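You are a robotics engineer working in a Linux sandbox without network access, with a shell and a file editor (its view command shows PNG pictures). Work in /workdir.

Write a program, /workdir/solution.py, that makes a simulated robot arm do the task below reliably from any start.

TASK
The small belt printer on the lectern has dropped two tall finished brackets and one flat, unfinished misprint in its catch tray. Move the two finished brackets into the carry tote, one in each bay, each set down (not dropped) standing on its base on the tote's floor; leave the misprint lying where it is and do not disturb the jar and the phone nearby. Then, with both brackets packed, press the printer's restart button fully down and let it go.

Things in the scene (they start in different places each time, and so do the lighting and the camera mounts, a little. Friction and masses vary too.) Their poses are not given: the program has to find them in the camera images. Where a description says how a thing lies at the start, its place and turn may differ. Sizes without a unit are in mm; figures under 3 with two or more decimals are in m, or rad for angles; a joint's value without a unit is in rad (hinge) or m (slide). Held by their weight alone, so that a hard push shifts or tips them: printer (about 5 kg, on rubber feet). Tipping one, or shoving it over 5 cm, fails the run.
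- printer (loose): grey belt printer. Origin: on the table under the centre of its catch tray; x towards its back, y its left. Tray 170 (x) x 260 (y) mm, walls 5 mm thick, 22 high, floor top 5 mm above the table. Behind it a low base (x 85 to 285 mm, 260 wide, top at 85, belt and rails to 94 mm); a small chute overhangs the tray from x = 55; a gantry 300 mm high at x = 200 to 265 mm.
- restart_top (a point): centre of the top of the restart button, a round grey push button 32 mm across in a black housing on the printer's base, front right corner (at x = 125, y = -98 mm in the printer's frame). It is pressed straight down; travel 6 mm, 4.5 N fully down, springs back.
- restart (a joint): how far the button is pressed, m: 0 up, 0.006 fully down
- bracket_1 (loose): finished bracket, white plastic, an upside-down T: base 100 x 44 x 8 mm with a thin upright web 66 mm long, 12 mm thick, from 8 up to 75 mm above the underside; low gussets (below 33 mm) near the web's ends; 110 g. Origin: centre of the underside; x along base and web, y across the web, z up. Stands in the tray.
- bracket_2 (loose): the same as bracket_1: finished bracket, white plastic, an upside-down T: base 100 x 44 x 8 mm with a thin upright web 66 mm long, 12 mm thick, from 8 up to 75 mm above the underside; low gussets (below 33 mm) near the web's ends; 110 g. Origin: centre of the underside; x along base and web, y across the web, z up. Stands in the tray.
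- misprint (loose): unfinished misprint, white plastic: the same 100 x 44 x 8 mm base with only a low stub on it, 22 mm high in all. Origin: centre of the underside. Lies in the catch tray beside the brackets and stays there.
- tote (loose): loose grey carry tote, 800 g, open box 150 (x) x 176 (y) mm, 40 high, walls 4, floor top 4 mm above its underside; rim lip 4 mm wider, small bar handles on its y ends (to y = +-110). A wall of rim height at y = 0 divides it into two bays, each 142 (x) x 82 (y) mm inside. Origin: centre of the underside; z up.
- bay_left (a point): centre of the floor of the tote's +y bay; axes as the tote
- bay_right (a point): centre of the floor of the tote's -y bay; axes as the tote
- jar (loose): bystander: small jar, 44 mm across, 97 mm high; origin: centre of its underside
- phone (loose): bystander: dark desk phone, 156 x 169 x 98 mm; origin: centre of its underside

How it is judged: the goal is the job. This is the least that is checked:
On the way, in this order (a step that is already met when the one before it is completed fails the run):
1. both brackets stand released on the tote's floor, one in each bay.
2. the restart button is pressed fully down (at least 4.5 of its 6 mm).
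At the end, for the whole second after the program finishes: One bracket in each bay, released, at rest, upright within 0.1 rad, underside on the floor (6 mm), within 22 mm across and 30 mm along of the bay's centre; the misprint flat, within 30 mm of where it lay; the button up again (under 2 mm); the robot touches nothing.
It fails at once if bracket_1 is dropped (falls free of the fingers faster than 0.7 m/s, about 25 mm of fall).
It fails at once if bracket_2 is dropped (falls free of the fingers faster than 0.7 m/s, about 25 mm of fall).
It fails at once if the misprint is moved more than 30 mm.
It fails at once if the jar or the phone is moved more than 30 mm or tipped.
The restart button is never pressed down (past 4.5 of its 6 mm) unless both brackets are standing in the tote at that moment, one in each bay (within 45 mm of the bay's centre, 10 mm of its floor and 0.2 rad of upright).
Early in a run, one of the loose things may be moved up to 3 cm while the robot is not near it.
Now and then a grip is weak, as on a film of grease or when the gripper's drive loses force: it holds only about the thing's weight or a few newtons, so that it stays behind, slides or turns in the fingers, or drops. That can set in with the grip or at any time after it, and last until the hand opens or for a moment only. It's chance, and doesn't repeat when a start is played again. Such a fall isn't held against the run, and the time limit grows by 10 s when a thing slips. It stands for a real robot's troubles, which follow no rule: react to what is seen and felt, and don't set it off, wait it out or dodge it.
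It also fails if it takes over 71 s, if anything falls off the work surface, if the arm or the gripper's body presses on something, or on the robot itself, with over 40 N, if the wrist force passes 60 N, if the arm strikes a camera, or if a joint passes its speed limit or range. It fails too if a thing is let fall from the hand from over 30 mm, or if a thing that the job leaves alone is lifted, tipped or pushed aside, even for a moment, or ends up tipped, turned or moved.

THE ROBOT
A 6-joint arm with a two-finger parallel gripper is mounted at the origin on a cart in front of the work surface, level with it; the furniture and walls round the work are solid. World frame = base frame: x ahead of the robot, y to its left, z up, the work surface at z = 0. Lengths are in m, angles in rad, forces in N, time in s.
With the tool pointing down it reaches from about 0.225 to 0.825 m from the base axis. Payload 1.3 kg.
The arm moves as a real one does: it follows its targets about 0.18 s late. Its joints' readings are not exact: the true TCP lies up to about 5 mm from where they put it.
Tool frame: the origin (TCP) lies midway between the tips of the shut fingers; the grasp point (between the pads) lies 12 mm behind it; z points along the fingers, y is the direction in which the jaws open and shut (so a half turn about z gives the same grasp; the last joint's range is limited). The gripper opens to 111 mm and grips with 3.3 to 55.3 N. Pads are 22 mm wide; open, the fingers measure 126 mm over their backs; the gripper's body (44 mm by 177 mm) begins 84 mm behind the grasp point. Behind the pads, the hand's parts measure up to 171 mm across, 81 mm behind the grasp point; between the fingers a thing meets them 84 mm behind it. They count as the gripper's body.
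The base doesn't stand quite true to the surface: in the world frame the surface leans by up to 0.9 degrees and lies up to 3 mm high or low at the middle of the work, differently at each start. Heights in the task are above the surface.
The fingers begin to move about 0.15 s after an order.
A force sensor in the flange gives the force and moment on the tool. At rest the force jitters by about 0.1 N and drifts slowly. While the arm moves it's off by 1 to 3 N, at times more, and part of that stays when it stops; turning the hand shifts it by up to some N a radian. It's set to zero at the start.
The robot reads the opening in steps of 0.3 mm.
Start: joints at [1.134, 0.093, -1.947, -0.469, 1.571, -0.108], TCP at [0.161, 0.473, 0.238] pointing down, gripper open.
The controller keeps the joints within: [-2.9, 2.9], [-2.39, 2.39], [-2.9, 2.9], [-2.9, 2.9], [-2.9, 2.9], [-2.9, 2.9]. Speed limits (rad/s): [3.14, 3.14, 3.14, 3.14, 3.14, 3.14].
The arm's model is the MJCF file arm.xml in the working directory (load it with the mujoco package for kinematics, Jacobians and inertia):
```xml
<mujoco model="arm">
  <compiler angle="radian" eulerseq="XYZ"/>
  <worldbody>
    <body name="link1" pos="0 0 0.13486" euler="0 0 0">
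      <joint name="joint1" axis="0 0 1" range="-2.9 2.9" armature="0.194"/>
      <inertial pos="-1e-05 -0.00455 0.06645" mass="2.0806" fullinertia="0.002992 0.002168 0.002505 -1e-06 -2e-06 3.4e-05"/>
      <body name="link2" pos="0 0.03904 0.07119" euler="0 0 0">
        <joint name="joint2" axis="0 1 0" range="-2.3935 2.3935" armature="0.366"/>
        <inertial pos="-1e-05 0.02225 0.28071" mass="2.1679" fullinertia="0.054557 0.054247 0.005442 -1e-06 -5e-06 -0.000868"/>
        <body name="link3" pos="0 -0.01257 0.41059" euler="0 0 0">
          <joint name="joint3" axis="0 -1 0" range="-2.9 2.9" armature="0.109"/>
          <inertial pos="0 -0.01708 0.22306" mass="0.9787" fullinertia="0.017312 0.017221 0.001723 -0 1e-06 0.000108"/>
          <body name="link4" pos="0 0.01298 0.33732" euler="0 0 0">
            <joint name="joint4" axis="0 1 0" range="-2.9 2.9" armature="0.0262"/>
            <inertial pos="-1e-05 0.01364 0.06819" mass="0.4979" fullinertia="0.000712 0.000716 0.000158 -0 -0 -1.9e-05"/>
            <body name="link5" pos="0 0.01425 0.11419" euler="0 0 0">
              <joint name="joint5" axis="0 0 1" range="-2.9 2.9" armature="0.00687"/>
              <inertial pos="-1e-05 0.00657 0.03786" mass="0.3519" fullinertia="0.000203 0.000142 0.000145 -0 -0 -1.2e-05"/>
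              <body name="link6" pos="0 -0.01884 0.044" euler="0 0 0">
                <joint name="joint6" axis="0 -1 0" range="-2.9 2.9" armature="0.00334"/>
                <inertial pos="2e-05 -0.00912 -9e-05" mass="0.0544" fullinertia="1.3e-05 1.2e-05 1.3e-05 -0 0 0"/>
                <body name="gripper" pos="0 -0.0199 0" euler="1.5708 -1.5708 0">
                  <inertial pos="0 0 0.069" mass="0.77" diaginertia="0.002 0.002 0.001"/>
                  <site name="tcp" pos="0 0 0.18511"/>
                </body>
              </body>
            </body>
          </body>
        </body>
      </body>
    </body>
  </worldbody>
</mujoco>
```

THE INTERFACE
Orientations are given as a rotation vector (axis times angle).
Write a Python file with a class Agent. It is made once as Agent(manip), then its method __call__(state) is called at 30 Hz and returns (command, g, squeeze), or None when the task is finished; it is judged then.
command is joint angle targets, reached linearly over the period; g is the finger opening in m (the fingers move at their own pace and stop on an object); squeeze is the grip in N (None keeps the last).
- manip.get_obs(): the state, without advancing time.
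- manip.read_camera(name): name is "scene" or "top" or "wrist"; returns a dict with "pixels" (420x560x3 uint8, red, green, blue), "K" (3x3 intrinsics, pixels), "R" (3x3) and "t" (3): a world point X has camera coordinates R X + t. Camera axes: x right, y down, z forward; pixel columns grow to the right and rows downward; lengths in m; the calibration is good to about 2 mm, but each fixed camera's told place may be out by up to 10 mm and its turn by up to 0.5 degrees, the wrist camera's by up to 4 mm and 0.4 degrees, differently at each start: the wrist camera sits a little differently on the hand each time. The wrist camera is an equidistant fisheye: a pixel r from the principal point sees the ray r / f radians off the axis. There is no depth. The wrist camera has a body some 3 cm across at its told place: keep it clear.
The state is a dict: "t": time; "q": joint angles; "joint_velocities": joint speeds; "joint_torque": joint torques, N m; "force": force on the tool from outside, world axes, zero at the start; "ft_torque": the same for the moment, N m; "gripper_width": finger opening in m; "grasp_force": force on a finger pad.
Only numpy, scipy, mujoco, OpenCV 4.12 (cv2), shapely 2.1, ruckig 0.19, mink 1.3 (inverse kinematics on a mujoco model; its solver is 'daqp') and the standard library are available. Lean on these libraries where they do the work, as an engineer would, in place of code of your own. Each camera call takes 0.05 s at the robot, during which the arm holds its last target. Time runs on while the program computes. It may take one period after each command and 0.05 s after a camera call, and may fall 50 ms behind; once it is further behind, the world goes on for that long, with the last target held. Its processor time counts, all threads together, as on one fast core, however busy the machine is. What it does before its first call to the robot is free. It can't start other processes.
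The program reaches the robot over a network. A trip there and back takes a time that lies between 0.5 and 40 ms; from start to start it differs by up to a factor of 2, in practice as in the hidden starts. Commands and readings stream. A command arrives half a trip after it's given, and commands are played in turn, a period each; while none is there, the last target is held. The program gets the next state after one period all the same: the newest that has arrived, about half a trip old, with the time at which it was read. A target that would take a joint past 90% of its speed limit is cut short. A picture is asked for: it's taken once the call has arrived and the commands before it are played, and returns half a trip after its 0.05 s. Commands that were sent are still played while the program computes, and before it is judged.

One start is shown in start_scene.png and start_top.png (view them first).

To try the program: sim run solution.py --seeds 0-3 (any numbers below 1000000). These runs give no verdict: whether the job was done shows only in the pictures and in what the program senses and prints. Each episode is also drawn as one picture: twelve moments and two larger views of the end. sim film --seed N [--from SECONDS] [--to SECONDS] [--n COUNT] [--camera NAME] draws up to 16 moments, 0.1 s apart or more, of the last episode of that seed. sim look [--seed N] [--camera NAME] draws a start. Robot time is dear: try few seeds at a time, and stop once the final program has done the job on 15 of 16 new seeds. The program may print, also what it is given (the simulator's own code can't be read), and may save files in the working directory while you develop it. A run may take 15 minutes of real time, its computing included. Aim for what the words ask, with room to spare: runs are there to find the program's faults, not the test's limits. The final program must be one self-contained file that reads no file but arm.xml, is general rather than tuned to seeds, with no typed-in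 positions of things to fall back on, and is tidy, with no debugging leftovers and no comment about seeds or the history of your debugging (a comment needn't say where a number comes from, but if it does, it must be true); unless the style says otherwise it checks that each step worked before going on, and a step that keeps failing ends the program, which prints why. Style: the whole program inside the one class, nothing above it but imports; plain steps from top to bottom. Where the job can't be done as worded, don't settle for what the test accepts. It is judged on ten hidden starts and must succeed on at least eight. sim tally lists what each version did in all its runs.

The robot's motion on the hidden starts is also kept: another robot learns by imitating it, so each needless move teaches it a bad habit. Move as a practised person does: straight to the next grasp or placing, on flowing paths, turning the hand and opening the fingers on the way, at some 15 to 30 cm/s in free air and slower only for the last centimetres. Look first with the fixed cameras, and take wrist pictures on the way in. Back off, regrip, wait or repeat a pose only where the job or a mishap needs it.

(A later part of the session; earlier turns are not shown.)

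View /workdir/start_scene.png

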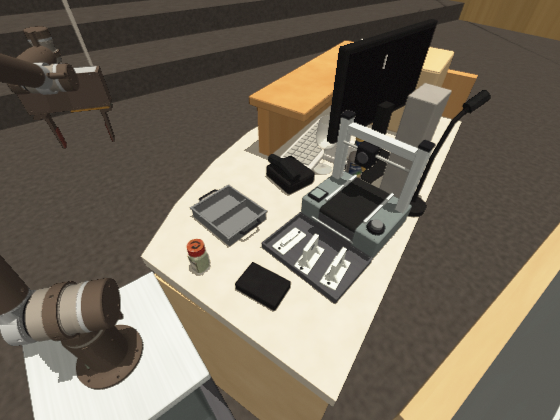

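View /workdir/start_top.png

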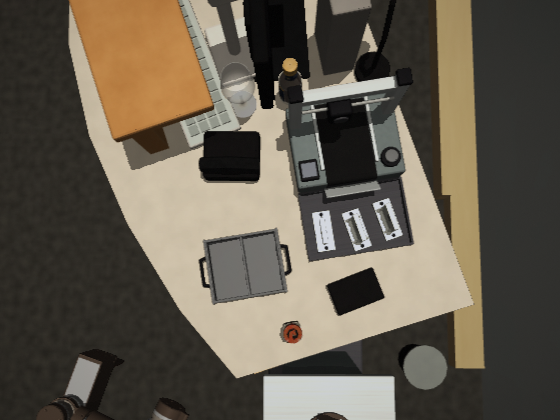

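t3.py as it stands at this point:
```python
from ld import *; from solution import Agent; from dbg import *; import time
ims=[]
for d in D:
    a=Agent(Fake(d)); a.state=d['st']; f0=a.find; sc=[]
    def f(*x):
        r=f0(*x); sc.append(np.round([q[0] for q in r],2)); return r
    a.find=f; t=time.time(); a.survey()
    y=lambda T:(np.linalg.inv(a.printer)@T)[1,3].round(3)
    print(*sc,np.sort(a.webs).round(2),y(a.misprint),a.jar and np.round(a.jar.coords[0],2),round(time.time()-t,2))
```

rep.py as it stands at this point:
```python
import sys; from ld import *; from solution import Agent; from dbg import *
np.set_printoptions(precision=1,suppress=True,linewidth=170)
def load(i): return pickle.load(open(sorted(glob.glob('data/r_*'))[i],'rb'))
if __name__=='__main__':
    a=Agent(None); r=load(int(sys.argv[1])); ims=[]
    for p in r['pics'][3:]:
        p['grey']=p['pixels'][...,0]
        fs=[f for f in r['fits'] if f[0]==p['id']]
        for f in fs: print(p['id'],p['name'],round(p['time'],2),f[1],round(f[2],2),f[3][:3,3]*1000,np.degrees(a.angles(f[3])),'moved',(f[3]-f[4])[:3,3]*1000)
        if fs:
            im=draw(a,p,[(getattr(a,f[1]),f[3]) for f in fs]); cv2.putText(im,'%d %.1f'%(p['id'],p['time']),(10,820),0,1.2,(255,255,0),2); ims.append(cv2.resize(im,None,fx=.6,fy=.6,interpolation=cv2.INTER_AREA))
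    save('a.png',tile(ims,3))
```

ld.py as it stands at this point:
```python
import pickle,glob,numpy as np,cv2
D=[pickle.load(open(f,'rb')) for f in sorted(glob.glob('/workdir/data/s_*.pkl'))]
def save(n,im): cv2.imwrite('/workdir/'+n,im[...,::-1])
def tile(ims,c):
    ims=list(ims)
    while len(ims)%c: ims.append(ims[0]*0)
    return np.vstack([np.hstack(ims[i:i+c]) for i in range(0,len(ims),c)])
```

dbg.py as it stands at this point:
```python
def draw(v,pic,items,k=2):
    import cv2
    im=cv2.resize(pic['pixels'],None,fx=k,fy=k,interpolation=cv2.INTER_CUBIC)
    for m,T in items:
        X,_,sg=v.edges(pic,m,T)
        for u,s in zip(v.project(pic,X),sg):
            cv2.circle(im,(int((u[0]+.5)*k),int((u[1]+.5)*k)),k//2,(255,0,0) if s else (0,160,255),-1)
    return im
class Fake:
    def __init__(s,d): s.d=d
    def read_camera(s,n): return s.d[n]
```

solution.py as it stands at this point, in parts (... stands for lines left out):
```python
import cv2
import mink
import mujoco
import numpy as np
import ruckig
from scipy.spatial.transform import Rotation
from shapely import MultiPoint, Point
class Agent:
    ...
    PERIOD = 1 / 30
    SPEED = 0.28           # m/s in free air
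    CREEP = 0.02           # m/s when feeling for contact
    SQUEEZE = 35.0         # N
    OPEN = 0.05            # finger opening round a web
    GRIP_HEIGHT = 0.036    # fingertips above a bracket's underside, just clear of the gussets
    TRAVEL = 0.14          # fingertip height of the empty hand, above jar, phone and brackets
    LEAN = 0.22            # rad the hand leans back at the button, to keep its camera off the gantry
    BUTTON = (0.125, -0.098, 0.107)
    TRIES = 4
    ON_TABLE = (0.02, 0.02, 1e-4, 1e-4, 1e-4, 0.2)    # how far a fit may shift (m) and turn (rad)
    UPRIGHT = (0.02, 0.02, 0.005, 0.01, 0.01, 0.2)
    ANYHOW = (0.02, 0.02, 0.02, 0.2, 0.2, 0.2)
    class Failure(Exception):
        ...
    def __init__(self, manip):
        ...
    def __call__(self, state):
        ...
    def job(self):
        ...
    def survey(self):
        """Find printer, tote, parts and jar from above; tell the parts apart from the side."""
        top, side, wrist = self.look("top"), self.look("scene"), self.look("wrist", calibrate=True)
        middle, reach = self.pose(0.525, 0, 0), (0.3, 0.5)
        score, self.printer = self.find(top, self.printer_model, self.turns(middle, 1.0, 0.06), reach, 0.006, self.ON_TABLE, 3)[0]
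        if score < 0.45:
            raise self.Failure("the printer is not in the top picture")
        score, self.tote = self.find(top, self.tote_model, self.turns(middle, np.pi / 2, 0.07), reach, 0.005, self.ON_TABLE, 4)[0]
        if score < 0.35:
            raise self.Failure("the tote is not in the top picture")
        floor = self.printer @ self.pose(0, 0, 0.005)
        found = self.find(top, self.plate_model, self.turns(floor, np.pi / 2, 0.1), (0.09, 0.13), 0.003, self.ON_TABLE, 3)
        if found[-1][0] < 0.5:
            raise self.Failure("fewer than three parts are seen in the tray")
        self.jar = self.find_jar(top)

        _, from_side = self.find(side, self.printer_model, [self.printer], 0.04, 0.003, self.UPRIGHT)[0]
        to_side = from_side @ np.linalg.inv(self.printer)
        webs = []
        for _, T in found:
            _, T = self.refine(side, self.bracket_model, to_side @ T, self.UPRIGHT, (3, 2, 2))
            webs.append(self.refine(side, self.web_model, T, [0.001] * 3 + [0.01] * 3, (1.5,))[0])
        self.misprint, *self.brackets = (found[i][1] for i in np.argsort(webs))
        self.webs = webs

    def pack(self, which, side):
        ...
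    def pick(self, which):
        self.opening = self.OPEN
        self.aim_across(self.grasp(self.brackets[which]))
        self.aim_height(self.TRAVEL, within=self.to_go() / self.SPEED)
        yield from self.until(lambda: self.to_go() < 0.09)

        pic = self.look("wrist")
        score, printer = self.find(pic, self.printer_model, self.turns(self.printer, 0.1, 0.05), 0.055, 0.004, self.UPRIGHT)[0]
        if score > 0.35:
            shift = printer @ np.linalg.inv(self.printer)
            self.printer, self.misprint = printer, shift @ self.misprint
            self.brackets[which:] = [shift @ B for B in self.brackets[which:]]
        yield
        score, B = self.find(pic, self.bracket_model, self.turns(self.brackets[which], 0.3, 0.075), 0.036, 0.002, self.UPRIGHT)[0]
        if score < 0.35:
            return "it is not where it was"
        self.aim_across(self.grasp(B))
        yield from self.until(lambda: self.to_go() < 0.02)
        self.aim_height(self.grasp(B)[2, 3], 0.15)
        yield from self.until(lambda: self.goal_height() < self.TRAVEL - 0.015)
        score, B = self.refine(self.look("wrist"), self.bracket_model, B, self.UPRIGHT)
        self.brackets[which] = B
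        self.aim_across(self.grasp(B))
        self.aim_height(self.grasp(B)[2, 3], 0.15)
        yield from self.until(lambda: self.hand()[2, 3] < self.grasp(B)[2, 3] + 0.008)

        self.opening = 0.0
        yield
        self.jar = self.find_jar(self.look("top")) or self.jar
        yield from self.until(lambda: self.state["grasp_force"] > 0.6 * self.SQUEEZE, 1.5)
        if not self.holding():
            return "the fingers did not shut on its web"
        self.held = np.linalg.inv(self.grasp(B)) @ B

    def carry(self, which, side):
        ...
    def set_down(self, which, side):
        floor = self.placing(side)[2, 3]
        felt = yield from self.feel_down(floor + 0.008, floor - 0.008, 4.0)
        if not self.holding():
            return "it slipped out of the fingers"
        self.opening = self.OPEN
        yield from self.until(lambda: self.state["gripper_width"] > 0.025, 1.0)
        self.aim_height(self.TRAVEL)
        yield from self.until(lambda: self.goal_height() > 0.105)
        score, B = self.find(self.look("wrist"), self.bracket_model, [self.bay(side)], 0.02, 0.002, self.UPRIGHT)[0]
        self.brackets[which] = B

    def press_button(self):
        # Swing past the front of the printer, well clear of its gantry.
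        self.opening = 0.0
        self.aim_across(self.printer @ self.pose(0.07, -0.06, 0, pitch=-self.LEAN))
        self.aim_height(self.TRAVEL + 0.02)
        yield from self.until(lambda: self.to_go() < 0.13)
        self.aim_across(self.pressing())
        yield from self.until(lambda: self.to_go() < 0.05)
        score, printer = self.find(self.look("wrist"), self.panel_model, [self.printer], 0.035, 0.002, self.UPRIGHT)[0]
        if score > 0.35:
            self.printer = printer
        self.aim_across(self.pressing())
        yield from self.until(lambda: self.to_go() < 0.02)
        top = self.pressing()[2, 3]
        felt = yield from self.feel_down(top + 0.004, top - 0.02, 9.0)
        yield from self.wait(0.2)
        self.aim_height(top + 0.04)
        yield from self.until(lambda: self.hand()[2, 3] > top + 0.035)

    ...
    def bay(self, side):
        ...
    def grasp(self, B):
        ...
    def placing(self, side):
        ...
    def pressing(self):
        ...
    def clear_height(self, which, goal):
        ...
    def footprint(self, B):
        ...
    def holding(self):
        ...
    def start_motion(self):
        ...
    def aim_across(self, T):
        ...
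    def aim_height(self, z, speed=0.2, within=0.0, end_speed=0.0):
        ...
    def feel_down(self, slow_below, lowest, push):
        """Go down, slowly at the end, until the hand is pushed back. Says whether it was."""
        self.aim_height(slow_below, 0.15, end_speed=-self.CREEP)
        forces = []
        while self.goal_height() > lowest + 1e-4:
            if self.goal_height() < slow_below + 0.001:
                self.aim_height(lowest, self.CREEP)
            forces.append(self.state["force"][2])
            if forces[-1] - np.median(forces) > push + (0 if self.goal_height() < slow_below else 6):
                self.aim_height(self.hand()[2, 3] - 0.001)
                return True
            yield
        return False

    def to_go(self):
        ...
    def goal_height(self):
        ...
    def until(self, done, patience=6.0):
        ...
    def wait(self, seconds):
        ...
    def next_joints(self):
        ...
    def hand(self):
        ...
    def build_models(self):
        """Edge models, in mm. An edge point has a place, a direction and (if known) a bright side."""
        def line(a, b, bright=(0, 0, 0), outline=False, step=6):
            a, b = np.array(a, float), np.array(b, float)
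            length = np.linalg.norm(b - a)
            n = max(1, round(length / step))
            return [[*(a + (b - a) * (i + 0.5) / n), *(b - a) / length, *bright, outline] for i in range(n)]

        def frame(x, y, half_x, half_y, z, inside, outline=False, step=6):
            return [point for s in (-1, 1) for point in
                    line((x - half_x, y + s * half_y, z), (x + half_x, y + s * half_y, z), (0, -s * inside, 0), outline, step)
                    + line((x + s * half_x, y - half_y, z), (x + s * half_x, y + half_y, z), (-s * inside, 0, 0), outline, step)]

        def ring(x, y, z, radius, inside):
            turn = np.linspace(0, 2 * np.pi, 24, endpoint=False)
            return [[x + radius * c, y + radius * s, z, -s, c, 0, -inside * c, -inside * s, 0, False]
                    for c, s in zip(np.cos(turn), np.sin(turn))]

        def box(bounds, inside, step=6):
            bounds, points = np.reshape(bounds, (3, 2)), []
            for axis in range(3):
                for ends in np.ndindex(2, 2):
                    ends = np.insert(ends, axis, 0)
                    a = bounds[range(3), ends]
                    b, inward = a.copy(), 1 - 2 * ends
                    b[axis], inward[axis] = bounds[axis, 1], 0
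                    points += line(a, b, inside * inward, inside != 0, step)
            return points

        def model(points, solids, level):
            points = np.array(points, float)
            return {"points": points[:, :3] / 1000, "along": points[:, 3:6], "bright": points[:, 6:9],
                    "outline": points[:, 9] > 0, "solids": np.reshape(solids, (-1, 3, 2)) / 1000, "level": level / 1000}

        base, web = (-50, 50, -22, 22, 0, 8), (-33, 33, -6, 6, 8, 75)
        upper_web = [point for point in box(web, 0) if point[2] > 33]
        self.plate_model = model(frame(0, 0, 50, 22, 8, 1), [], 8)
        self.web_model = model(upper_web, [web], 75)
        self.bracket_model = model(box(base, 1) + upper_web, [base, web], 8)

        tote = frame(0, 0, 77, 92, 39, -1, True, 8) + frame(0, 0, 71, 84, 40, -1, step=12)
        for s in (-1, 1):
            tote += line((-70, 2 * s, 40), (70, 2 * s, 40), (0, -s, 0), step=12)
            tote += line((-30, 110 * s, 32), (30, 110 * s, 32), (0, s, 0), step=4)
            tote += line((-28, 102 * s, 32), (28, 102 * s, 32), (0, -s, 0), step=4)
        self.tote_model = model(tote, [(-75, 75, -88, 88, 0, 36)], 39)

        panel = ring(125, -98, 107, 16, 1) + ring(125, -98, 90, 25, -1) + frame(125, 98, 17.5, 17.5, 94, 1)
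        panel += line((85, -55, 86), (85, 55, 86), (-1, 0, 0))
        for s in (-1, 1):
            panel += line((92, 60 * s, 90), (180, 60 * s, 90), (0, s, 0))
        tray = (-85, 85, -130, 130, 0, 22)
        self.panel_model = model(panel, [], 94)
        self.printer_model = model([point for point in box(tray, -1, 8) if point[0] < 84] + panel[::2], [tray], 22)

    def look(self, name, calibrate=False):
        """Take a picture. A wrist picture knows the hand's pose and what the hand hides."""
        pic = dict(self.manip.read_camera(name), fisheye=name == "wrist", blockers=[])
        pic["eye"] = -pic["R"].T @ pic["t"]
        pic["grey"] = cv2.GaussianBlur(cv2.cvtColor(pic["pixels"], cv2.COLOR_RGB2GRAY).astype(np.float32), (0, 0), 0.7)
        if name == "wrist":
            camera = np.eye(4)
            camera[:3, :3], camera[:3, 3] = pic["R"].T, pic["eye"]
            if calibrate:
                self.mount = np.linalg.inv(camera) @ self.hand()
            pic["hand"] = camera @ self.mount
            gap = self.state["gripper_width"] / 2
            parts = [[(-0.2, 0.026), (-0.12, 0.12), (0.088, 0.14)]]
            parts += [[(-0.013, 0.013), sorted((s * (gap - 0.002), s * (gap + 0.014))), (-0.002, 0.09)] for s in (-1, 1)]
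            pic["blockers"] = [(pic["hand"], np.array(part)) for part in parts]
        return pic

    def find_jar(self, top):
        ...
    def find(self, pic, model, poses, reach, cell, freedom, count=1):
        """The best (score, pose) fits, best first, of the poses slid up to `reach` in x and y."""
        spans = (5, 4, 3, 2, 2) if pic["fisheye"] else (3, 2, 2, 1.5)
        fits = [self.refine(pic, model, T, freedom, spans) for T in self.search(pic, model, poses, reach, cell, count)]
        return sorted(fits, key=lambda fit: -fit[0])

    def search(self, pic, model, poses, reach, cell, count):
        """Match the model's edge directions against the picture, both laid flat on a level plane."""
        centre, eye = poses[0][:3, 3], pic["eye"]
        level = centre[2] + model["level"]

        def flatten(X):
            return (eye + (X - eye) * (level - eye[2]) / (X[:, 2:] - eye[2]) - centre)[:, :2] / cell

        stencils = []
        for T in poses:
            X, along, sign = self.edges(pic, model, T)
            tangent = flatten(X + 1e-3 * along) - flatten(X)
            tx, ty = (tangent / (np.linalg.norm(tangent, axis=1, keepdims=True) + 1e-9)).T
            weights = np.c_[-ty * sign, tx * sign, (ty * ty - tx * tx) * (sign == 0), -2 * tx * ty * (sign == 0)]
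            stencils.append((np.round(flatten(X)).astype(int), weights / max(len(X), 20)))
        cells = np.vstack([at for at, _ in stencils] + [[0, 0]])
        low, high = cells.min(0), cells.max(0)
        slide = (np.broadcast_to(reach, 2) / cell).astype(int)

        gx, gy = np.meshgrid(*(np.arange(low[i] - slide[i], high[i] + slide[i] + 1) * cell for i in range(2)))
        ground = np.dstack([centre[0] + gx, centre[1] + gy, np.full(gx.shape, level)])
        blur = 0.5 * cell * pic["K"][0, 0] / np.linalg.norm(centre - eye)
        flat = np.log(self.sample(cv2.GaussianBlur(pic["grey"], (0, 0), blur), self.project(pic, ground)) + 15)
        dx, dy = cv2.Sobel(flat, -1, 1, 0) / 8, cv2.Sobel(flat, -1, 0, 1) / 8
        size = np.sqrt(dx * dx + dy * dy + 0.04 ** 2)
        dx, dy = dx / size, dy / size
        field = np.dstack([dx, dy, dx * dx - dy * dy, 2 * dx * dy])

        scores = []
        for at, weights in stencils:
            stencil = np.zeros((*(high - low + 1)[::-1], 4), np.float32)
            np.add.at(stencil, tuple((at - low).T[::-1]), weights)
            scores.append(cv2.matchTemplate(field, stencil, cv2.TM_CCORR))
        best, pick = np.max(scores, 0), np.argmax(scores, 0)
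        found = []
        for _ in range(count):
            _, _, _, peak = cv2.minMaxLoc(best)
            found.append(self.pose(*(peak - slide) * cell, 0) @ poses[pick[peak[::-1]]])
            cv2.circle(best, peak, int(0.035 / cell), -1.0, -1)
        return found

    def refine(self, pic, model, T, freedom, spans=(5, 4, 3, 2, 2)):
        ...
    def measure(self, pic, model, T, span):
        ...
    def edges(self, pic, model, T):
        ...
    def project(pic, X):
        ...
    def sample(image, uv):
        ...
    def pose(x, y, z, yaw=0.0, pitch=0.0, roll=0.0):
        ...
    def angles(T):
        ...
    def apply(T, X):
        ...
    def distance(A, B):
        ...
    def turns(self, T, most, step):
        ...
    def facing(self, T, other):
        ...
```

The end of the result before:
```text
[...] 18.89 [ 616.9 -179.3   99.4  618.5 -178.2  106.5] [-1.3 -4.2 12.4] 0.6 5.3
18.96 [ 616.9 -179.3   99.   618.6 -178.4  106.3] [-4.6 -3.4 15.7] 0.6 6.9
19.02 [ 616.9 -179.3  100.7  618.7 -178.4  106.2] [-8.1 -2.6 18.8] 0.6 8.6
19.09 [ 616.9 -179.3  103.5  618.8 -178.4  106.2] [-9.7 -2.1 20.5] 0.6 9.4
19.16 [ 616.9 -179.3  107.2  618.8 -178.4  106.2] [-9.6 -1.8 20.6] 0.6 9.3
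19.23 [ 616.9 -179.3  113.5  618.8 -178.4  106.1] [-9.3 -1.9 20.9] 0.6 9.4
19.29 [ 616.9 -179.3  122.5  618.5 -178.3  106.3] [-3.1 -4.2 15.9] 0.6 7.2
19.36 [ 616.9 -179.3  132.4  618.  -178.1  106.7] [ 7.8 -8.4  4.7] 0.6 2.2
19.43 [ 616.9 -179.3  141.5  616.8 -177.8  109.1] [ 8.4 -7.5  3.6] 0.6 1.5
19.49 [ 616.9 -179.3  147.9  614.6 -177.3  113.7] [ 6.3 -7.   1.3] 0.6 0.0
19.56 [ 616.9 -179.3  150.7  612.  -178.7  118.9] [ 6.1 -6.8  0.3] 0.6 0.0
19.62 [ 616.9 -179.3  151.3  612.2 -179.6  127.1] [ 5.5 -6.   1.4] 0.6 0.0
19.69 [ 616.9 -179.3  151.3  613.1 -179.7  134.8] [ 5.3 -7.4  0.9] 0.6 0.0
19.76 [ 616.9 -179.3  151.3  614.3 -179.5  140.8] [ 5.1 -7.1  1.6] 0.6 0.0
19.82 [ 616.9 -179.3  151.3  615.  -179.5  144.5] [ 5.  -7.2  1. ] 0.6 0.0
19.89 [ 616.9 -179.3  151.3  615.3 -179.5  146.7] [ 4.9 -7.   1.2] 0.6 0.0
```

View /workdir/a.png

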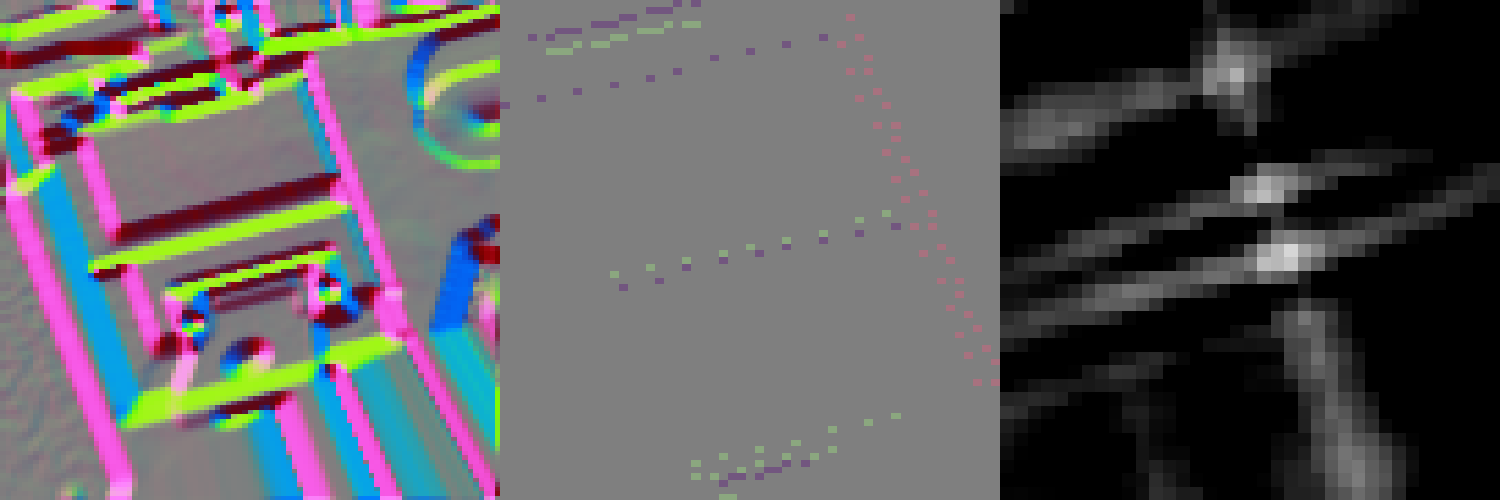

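```bash
cd /workdir; python - <<'E'
s=open('solution.py').read()
s=s.replace("[(-0.2, 0.026), (-0.12, 0.12), (0.088, 0.14)]","[(-0.2, 0.022), (-0.12, 0.12), (0.1, 0.14)]")
s=s.replace('''        webs = []
        for _, T in found:
            _, T = self.refine(side, self.bracket_model, to_side @ T, self.UPRIGHT, (3, 2, 2))
            webs.append(self.refine(side, self.web_model, T, [0.001] * 3 + [0.01] * 3, (1.5,))[0])
''','''        # Where a bracket shows its white web, the misprint shows the dark tray behind it.
        web = np.mgrid[-0.028:0.028:12j, 0:0:1j, 0.04:0.07:8j].reshape(3, 1, -1).T
        webs = [np.percentile(self.sample(side["grey"], self.project(side, self.apply(to_side @ T, web))), 30) for _, T in found]
''')
s=s.replace('''        self.web_model = model(upper_web, [web], 75)
''','')
open('solution.py','w').write(s)
E
python t3.py | cut -d']' -f4-
cat > t6.py <<'E'
from rep import *
from scipy.optimize import least_squares
a=Agent(None); S=[pickle.load(open(f,'rb')) for f in sorted(glob.glob('data/v_*'))]
class F:
    def read_camera(s,n): return s.p
a.manip=F(); np.set_printoptions(precision=1)
def sub(m,k): return {n:(v[k] if n not in('solids','level') else v) for n,v in m.items()}
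for s in S:
    a.state=s['pics'][2][3]; a.manip.p=s['pics'][2][1]; a.look('wrist',calibrate=True); W=[]
    for p in s['pics'][3:9]: a.state=p[2]; a.manip.p=p[1]; W.append(a.look('wrist'))
    def multi(ps,m,T,fr,spans):
        m0=a.measure
        a.measure=lambda _,m,T,sp:tuple(np.concatenate(x) for x in zip(*[m0(p,m,T,sp) for p in ps]))
        r=a.refine(None,m,T,fr,spans); del a.measure; return r
    P=a.find(W[3],a.printer_model,[s['P']],.04,.003,a.UPRIGHT)[0][1]
    sc,P=multi(W[2:],sub(a.printer_model,a.printer_model['outline']),P,a.UPRIGHT,(4,3,2,2)); print(sc)
    m=a.panel_model
    for n,k in (('btn',slice(0,24)),('hous',slice(24,48)),('disp',slice(48,72)),('belt',slice(72,None))):
        sc,T=multi(W[4:],sub(m,k),P,[.02]*3+[1e-5]*3,(8,6,4,3,2,2)); print(n,round(sc,2),(np.linalg.inv(P)@T)[:3,3]*1000)
    for cell in (.002,.003):
      for i in (0,1):
        r=a.find(W[i],a.tote_model,a.turns(s['T'],.2,.04),.055,cell,a.UPRIGHT)[0]; print('tote',round(r[0],2),r[1][:3,3]*1000)
    m=a.tote_model; hk=np.abs(m['points'][:,1])>.1
    sc,T0=multi(W[:2],sub(m,~hk),r[1],a.UPRIGHT,(4,3,2,2))
    for sg in (1,-1):
        sc,T=multi(W[:2],sub(m,m['points'][:,1]*sg>.1),T0,[.02]*3+[1e-5]*3,(4,3,2,2)); print('handle',round(sc,2),(np.linalg.inv(T0)@T)[:3,3]*1000)
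    save('a.png',tile([draw(a,W[i],[(m,T0)],2) for i in (0,1)]+[draw(a,W[i],[(a.printer_model,P),(a.panel_model,P)],2) for i in (4,5)],2))
E
python t6.py
```

View /workdir/a.png

```text
 [0.68] [103.29 154.74 157.73] -0.006 [0.4  0.19] 0.92
 [0.61] [ 83.88 139.55 141.79] 0.079 [0.35 0.09] 0.92
 [0.71] [102.08 128.18 135.81] -0.085 [0.35 0.16] 0.89
 [0.68] [120.85 121.89 225.43] -0.004 [0.4  0.14] 0.84
 [0.7] [ 92.42 112.81 114.68] -0.086 [0.38 0.12] 0.86
 [0.7] [103.39 127.74 129.05] 0.001 [0.37 0.09] 0.73
 [0.68] [126.77 129.87 169.24] 0.088 [0.31 0.14] 0.71
 [0.71] [ 97.19 118.88 121.98] -0.079 [0.38 0.1 ] 0.75
 [0.73] [126.84 128.98 133.36] -0.0 [0.36 0.08] 0.69
 [0.76] [ 85.03 103.04 110.72] 0.08 [0.37 0.15] 0.78
 [0.69] [179.89 182.6  183.95] 0.003 [0.34 0.13] 0.67
 [0.58] [ 70.48 138.79 144.63] 0.002 [0.4  0.11] 0.7
 [0.75] [106.02 106.72 229.21] 0.082 [0.33 0.1 ] 0.75
 [0.77] [ 97.47 138.63 229.02] 0.079 [0.39 0.16] 0.71
 [0.73] [ 93.9  158.34 176.57] 0.085 [0.3  0.17] 0.87
 [0.74] [ 57.85 132.08 134.16] 0.086 [0.34 0.17] 0.77
 [0.7] [104.01 122.81 127.6 ] 0.003 [0.38 0.02] 0.86
 [0.68] [127.13 128.15 129.19] -0.079 [0.35 0.16] 0.86
 [0.7] [106.39 131.02 132.09] -0.003 [0.32 0.27] 0.78
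 [0.73] [ 94.79 161.77 162.2 ] 0.003 [0.33 0.12] 0.7
0.6289382063792898
btn 0.51 [-3.3 -4.  -0.4]
hous 0.56 [-3.7 -2.2  7.7]
disp 0.85 [-2.9 -1.9  3.8]
belt 0.67 [-5.  -2.6  0.9]
tote 0.69 [489.5 337.8   3.7]
tote 0.59 [490.1 337.    4.4]
tote 0.69 [489.6 337.8   3.7]
tote 0.59 [490.1 337.    4.4]
handle 0.78 [ 0.  -0.   2.2]
handle 0.82 [-0.  -1.4 -1. ]
0.5830206325022599
btn 0.57 [ 1.7 -4.1  5.1]
hous 0.58 [ 2.6 -4.7  7.3]
disp 0.85 [ 3.5 -2.5 10.6]
belt 0.72 [ 1.  -2.8  6.2]
tote 0.68 [540.3 202.8   8.7]
tote 0.47 [539.9 200.1   0.4]
tote 0.64 [540.4 202.5   8.2]
tote 0.47 [539.9 200.1   0.4]
handle 0.45 [ -0.    8.4 -18.6]
handle 0.88 [0.  0.1 3.4]
```

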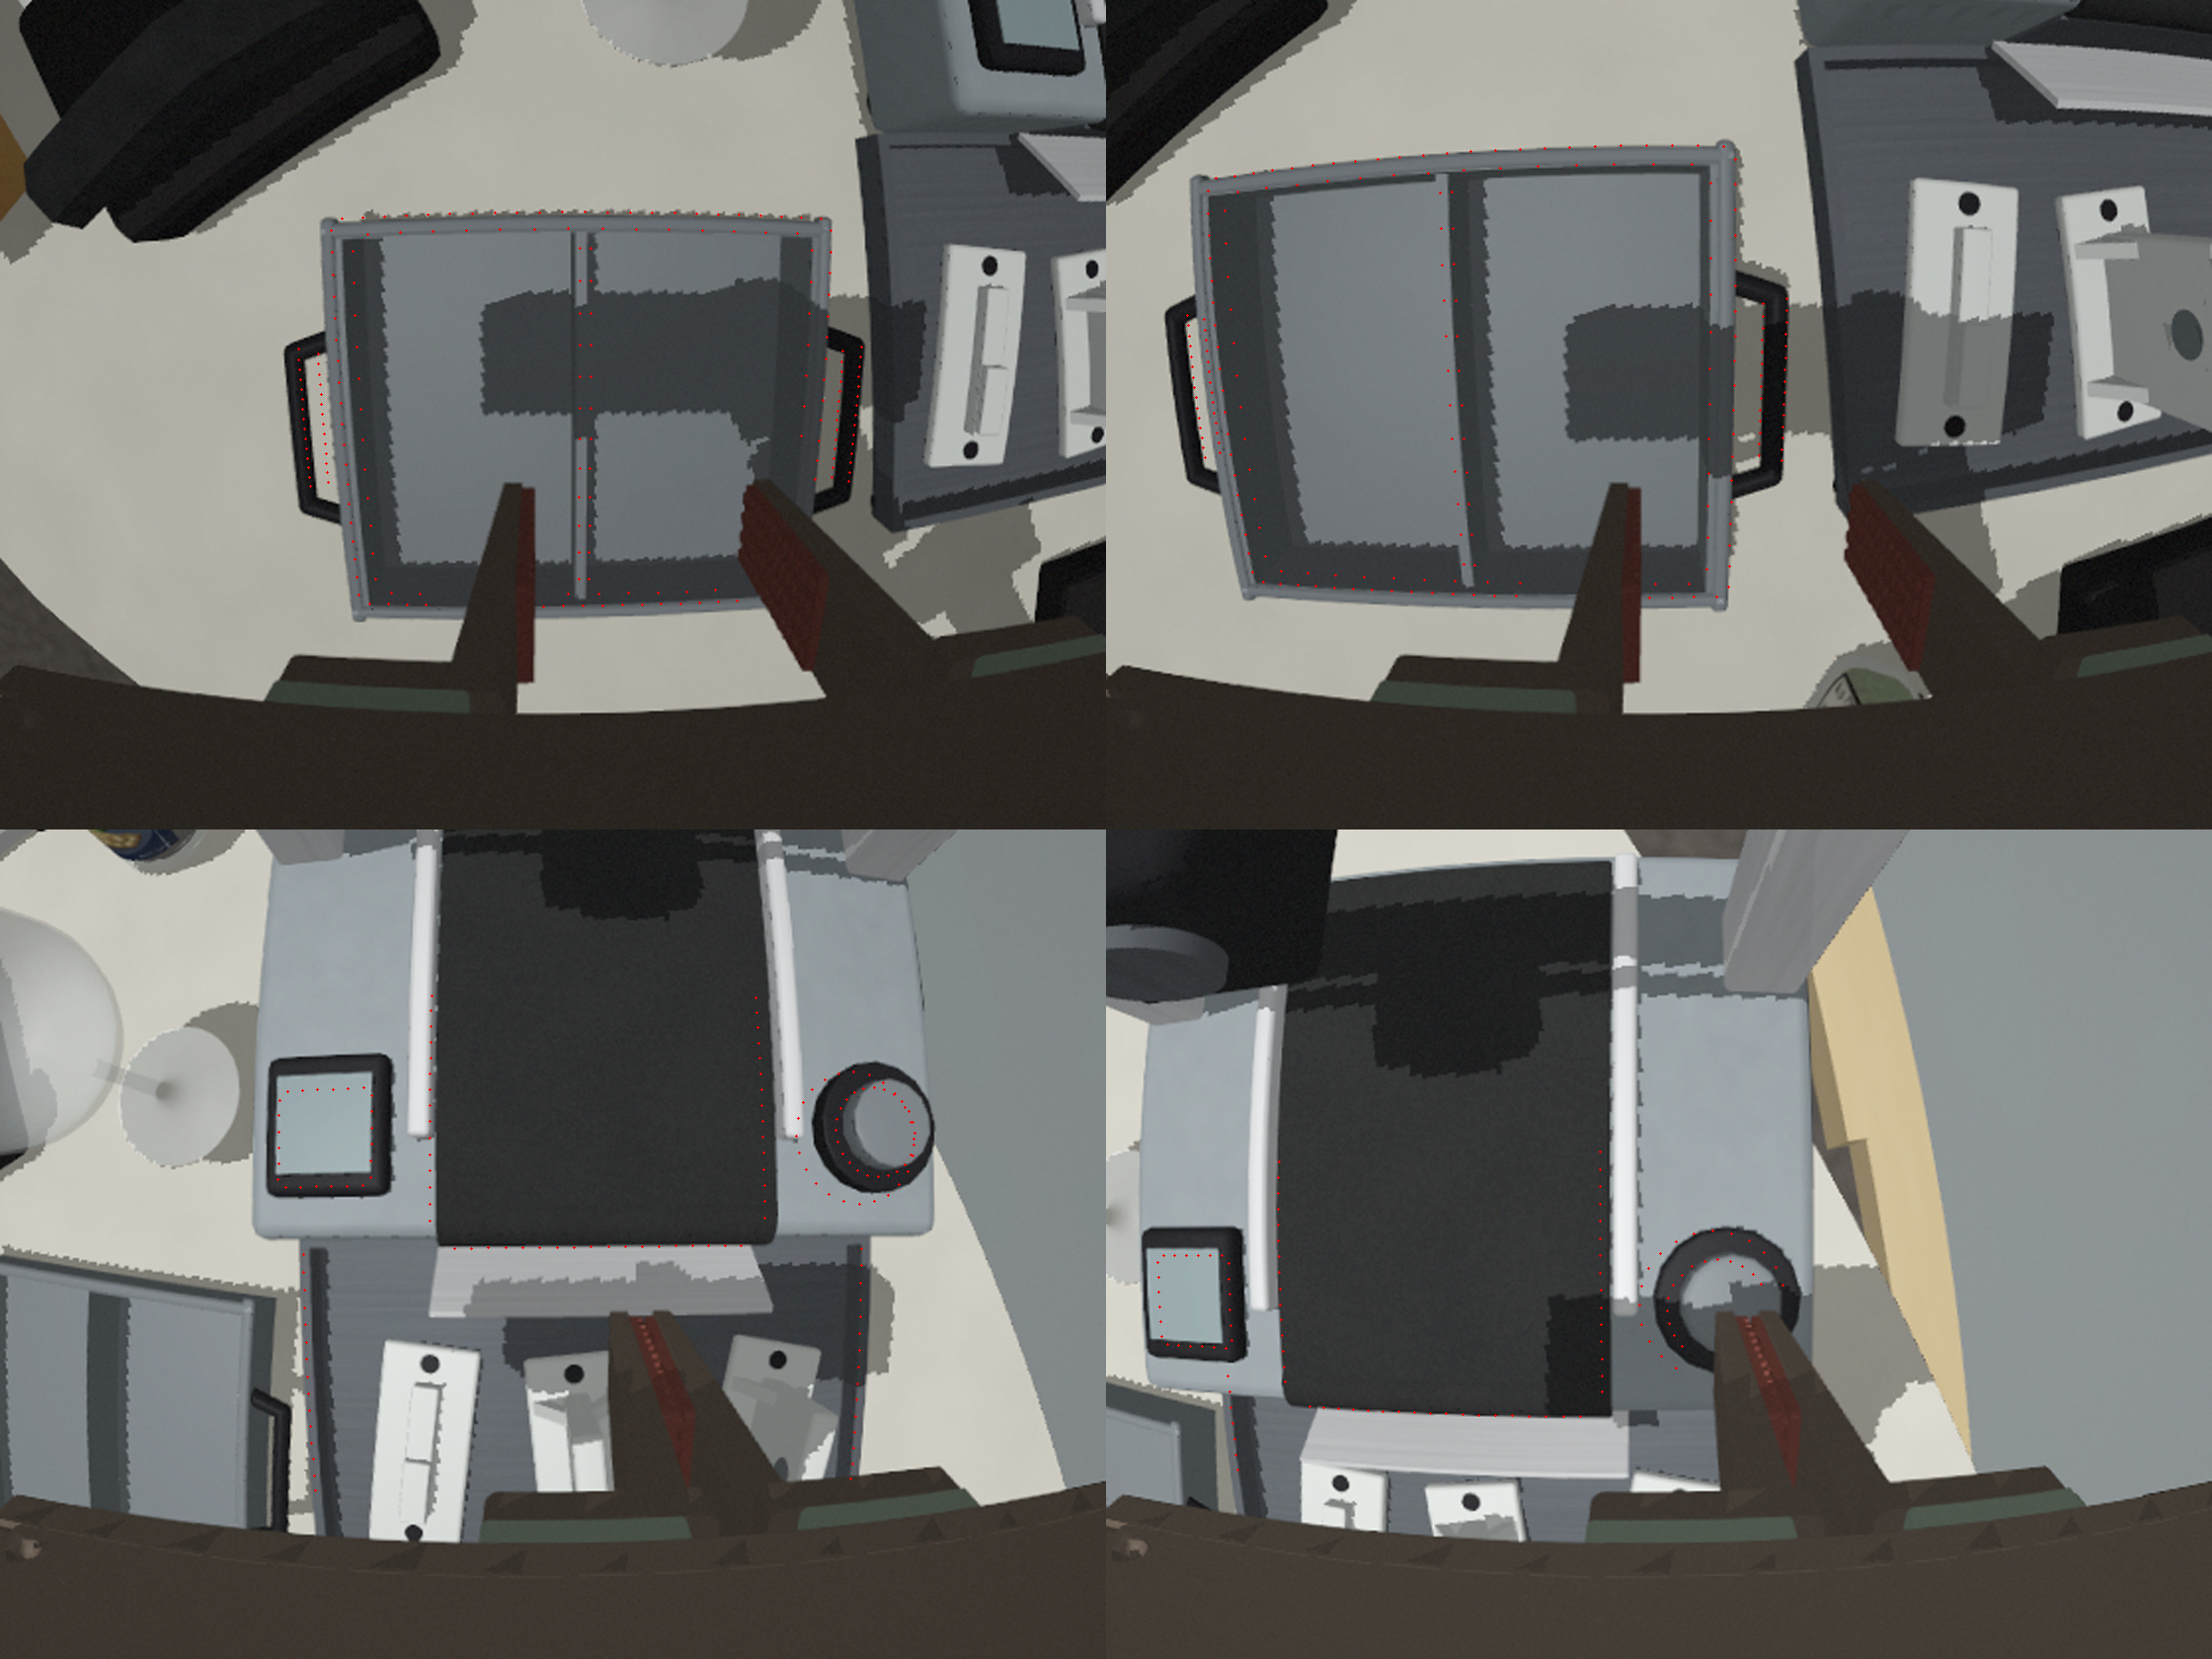

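```bash
cd /workdir; python - <<'E'
s=open('solution.py').read()
i=s.index("        # Where a bracket shows"); j=s.index("        self.misprint, *self")
s=s[:i]+'''        webs = [self.refine(side, self.web_model, to_side @ T, [0.002] * 3 + [0.02] * 3, (2, 2))[0]
                - self.refine(side, self.plate_model, to_side @ T, [0.002] * 3 + [0.02] * 3, (2, 2))[0] for _, T in found]
'''+s[j:]
s=s.replace('''        self.bracket_model = model(box''','''        self.web_model = model(upper_web, [web], 75)
        self.bracket_model = model(box''')
s=s.replace("ring(125, -98, 90, 25, -1) + frame(125, 98, 17.5, 17.5, 94, 1)","ring(125, -98, 96, 25, -1) + frame(126, 98, 17.5, 17.5, 98, 1)")
s=s.replace("frame(0, 0, 77, 92, 39, -1, True, 8) + frame(0, 0, 71, 84, 40, -1, step=12)","frame(0, 0, 78, 92, 42, -1, True, 8) + frame(0, 0, 72, 85, 42, -1, step=12)")
s=s.replace("110 * s, 32","110 * s, 36").replace("102 * s, 32","102 * s, 36").replace("0, 36)], 39)","0, 36)], 40)")
s=s.replace('''        spans = (5, 4, 3, 2, 2) if pic["fisheye"] else (3, 2, 2, 1.5)
        fits = [self.refine(pic, model, T, freedom, spans) for T in self.search(pic, model, poses, reach, cell, count)]
''','''        starts, spans = self.search(pic, model, poses, reach, cell, count), (3, 2, 2, 1.5)
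        if pic["fisheye"]:    # from close by, a small error in height changes the size seen
            starts = [self.pose(*(pic["eye"] - T[:3, 3]) * nearer) @ T for T in starts for nearer in (0, -0.025, 0.025)]
            spans = (7, 5, 3, 2)
        fits = [self.refine(pic, model, T, freedom, spans) for T in starts]
''')
s=s.replace("0.04 ** 2)\n        dx","0.07 ** 2)\n        dx")
s=s.replace('''        self.opening = self.OPEN
        yield from self.until(lambda: self.state["gripper_width"] > 0.025, 1.0)''','''        self.opening = 0.034
        yield from self.until(lambda: self.state["gripper_width"] > 0.02, 1.0)''')
s=s.replace("floor - 0.008, 4.0)","floor - 0.012, 3.0)").replace("top - 0.02, 9.0)\n        yield from self.wait(0.2)","top - 0.022, 8.0)")
s=s.replace("self.aim_height(self.hand()[2, 3] - 0.001)","self.aim_height(self.hand()[2, 3])")
open('solution.py','w').write(s)
E
python t3.py; python t6.py | grep -v -e belt;
cat > t7.py <<'E'
from ld import *; from solution import Agent; from dbg import *
for d in D:
    a=Agent(Fake(d)); a.state=d['st']; f0=a.refine; rec=[]
    def f(p,m,T,*x):
        r=f0(p,m,T,*x)
        if p['K'][0,0]<350: rec.append(r[0])
        return r
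    a.refine=f; a.survey(); x=np.array(rec[1:]).reshape(3,2)[np.argsort(a.webs)]; print(x.T.round(2).tolist())
E
python t7.py
```

```text
[0.73 0.46 0.45] [0.59 0.32 0.25 0.21] [0.88 0.87 0.87] [0.67] [-0.69 -0.12  0.08] -0.006 [0.4  0.19] 0.87
[0.82 0.44 0.42] [0.59 0.32 0.29 0.26] [0.89 0.89 0.85] [0.6] [-0.24 -0.11  0.  ] 0.079 [0.35 0.09] 0.92
[0.79 0.46 0.42] [0.69 0.32 0.21 0.2 ] [0.9  0.9  0.89] [0.68] [-0.52 -0.02  0.07] -0.085 [0.35 0.16] 0.89
[0.82 0.5  0.46] [0.66 0.33 0.3  0.3 ] [0.9  0.89 0.86] [0.66] [-0.67 -0.16  0.03] -0.084 [0.4  0.14] 0.86
[0.74 0.42 0.38] [0.69 0.36 0.27 0.26] [0.88 0.88 0.87] [0.68] [-0.7  -0.19  0.08] -0.086 [0.38 0.12] 0.96
[0.78 0.5  0.34] [0.68 0.34 0.31 0.28] [0.88 0.88 0.87] [0.7] [-0.7  -0.14  0.02] 0.001 [0.37 0.09] 0.96
[0.73 0.41 0.34] [0.59 0.29 0.25 0.23] [0.88 0.87 0.87] [0.69] [-0.6  -0.17  0.02] -0.082 [0.31 0.14] 0.88
[0.79 0.4  0.37] [0.67 0.33 0.3  0.18] [0.89 0.88 0.88] [0.69] [-0.66 -0.14  0.01] -0.079 [0.38 0.1 ] 0.92
[0.8  0.42 0.41] [0.58 0.38 0.3  0.23] [0.9  0.88 0.88] [0.7] [-0.59 -0.05 -0.03] -0.084 [0.36 0.08] 0.91
[0.73 0.47 0.44] [0.54 0.4  0.33 0.33] [0.89 0.89 0.88] [0.74] [-0.4   0.13  0.17] 0.08 [0.37 0.15] 0.88
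[0.74 0.5  0.45] [0.68 0.36 0.33 0.26] [0.88 0.88 0.87] [0.67] [-0.62 -0.07  0.05] -0.088 [0.34 0.13] 0.9
[0.76 0.45 0.37] [0.64 0.38 0.33 0.32] [0.9  0.89 0.89] [0.61] [-0.36 -0.04  0.08] 0.002 [0.4  0.11] 0.89
[0.78 0.44 0.25] [0.68 0.33 0.26 0.22] [0.88 0.88 0.88] [0.73] [-0.56 -0.04  0.01] -0.087 [0.33 0.1 ] 0.9
[0.77 0.41 0.36] [0.65 0.41 0.31 0.29] [0.88 0.88 0.88] [0.74] [-0.57 -0.16  0.08] 0.079 [0.39 0.16] 0.97
[0.8  0.43 0.35] [0.69 0.41 0.31 0.25] [0.91 0.9  0.9 ] [0.73] [-0.56  0.07  0.09] 0.085 [0.3  0.17] 0.93
[0.73 0.43 0.38] [0.72 0.3  0.29 0.19] [0.85 0.85 0.84] [0.69] [-0.58  0.03  0.03] 0.086 [0.34 0.17] 0.87
[0.74 0.4  0.39] [0.73 0.38 0.35 0.23] [0.9  0.89 0.89] [0.68] [-0.56 -0.13  0.02] 0.002 [0.38 0.02] 0.92
[0.75 0.45 0.38] [0.63 0.31 0.28 0.27] [0.88 0.88 0.87] [0.67] [-0.64 -0.09  0.09] -0.079 [0.35 0.16] 0.97
[0.71 0.35 0.35] [0.64 0.35 0.27 0.24] [0.88 0.87 0.87] [0.68] [-0.6  -0.12 -0.05] -0.003 [0.32 0.27] 0.97
[0.75 0.45 0.38] [0.62 0.38 0.28 0.23] [0.89 0.88 0.87] [0.7] [-0.58 -0.05  0.01] 0.003 [0.33 0.12] 0.88
0.6844290800955718
btn 0.51 [ 2.3 -3.5 -0.1]
hous 0.55 [ 1.9 -1.7  2. ]
disp 0.85 [ 1.6 -1.4 -0.7]
tote 0.62 [488.7 337.6   0.1]
tote 0.54 [489.4 336.8   0.5]
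tote 0.62 [488.7 337.6   0.1]
tote 0.54 [489.4 336.8   0.5]
handle 0.78 [0.  0.4 1.4]
handle 0.82 [ 0.  -1.3  0. ]
0.6762726136274618
btn 0.57 [1.  0.2 0.3]
hous 0.57 [ 1.7 -0.6 -2.8]
disp 0.85 [1.2 1.7 0.7]
tote 0.66 [540.1 202.9   4.6]
tote 0.53 [538.6 202.3   5.8]
tote 0.66 [540.1 202.9   4.6]
tote 0.53 [538.6 202.3   5.8]
handle 0.76 [-0.   0.7  0.6]
handle 0.87 [-0.  -1.5 -1.4]
[[0.17, 0.54, 0.72], [0.86, 0.66, 0.64]]
[[0.39, 0.54, 0.66], [0.63, 0.65, 0.66]]
[[0.36, 0.57, 0.7], [0.87, 0.59, 0.63]]
[[0.2, 0.5, 0.7], [0.87, 0.66, 0.66]]
[[0.18, 0.53, 0.73], [0.88, 0.72, 0.65]]
[[0.17, 0.52, 0.68], [0.87, 0.66, 0.66]]
[[0.27, 0.53, 0.71], [0.87, 0.7, 0.69]]
[[0.21, 0.53, 0.69], [0.87, 0.67, 0.67]]
[[0.28, 0.64, 0.66], [0.87, 0.7, 0.69]]
[[0.34, 0.64, 0.66], [0.73, 0.51, 0.49]]
[[0.21, 0.54, 0.68], [0.83, 0.6, 0.64]]
[[0.32, 0.36, 0.51], [0.68, 0.41, 0.43]]
[[0.33, 0.66, 0.7], [0.88, 0.7, 0.69]]
[[0.31, 0.68, 0.75], [0.87, 0.84, 0.67]]
[[0.28, 0.72, 0.74], [0.84, 0.65, 0.65]]
[[0.3, 0.68, 0.72], [0.87, 0.65, 0.69]]
[[0.32, 0.59, 0.73], [0.88, 0.72, 0.71]]
[[0.23, 0.61, 0.75], [0.87, 0.7, 0.66]]
[[0.2, 0.54, 0.64], [0.8, 0.66, 0.68]]
[[0.28, 0.63, 0.73], [0.86, 0.68, 0.71]]
```

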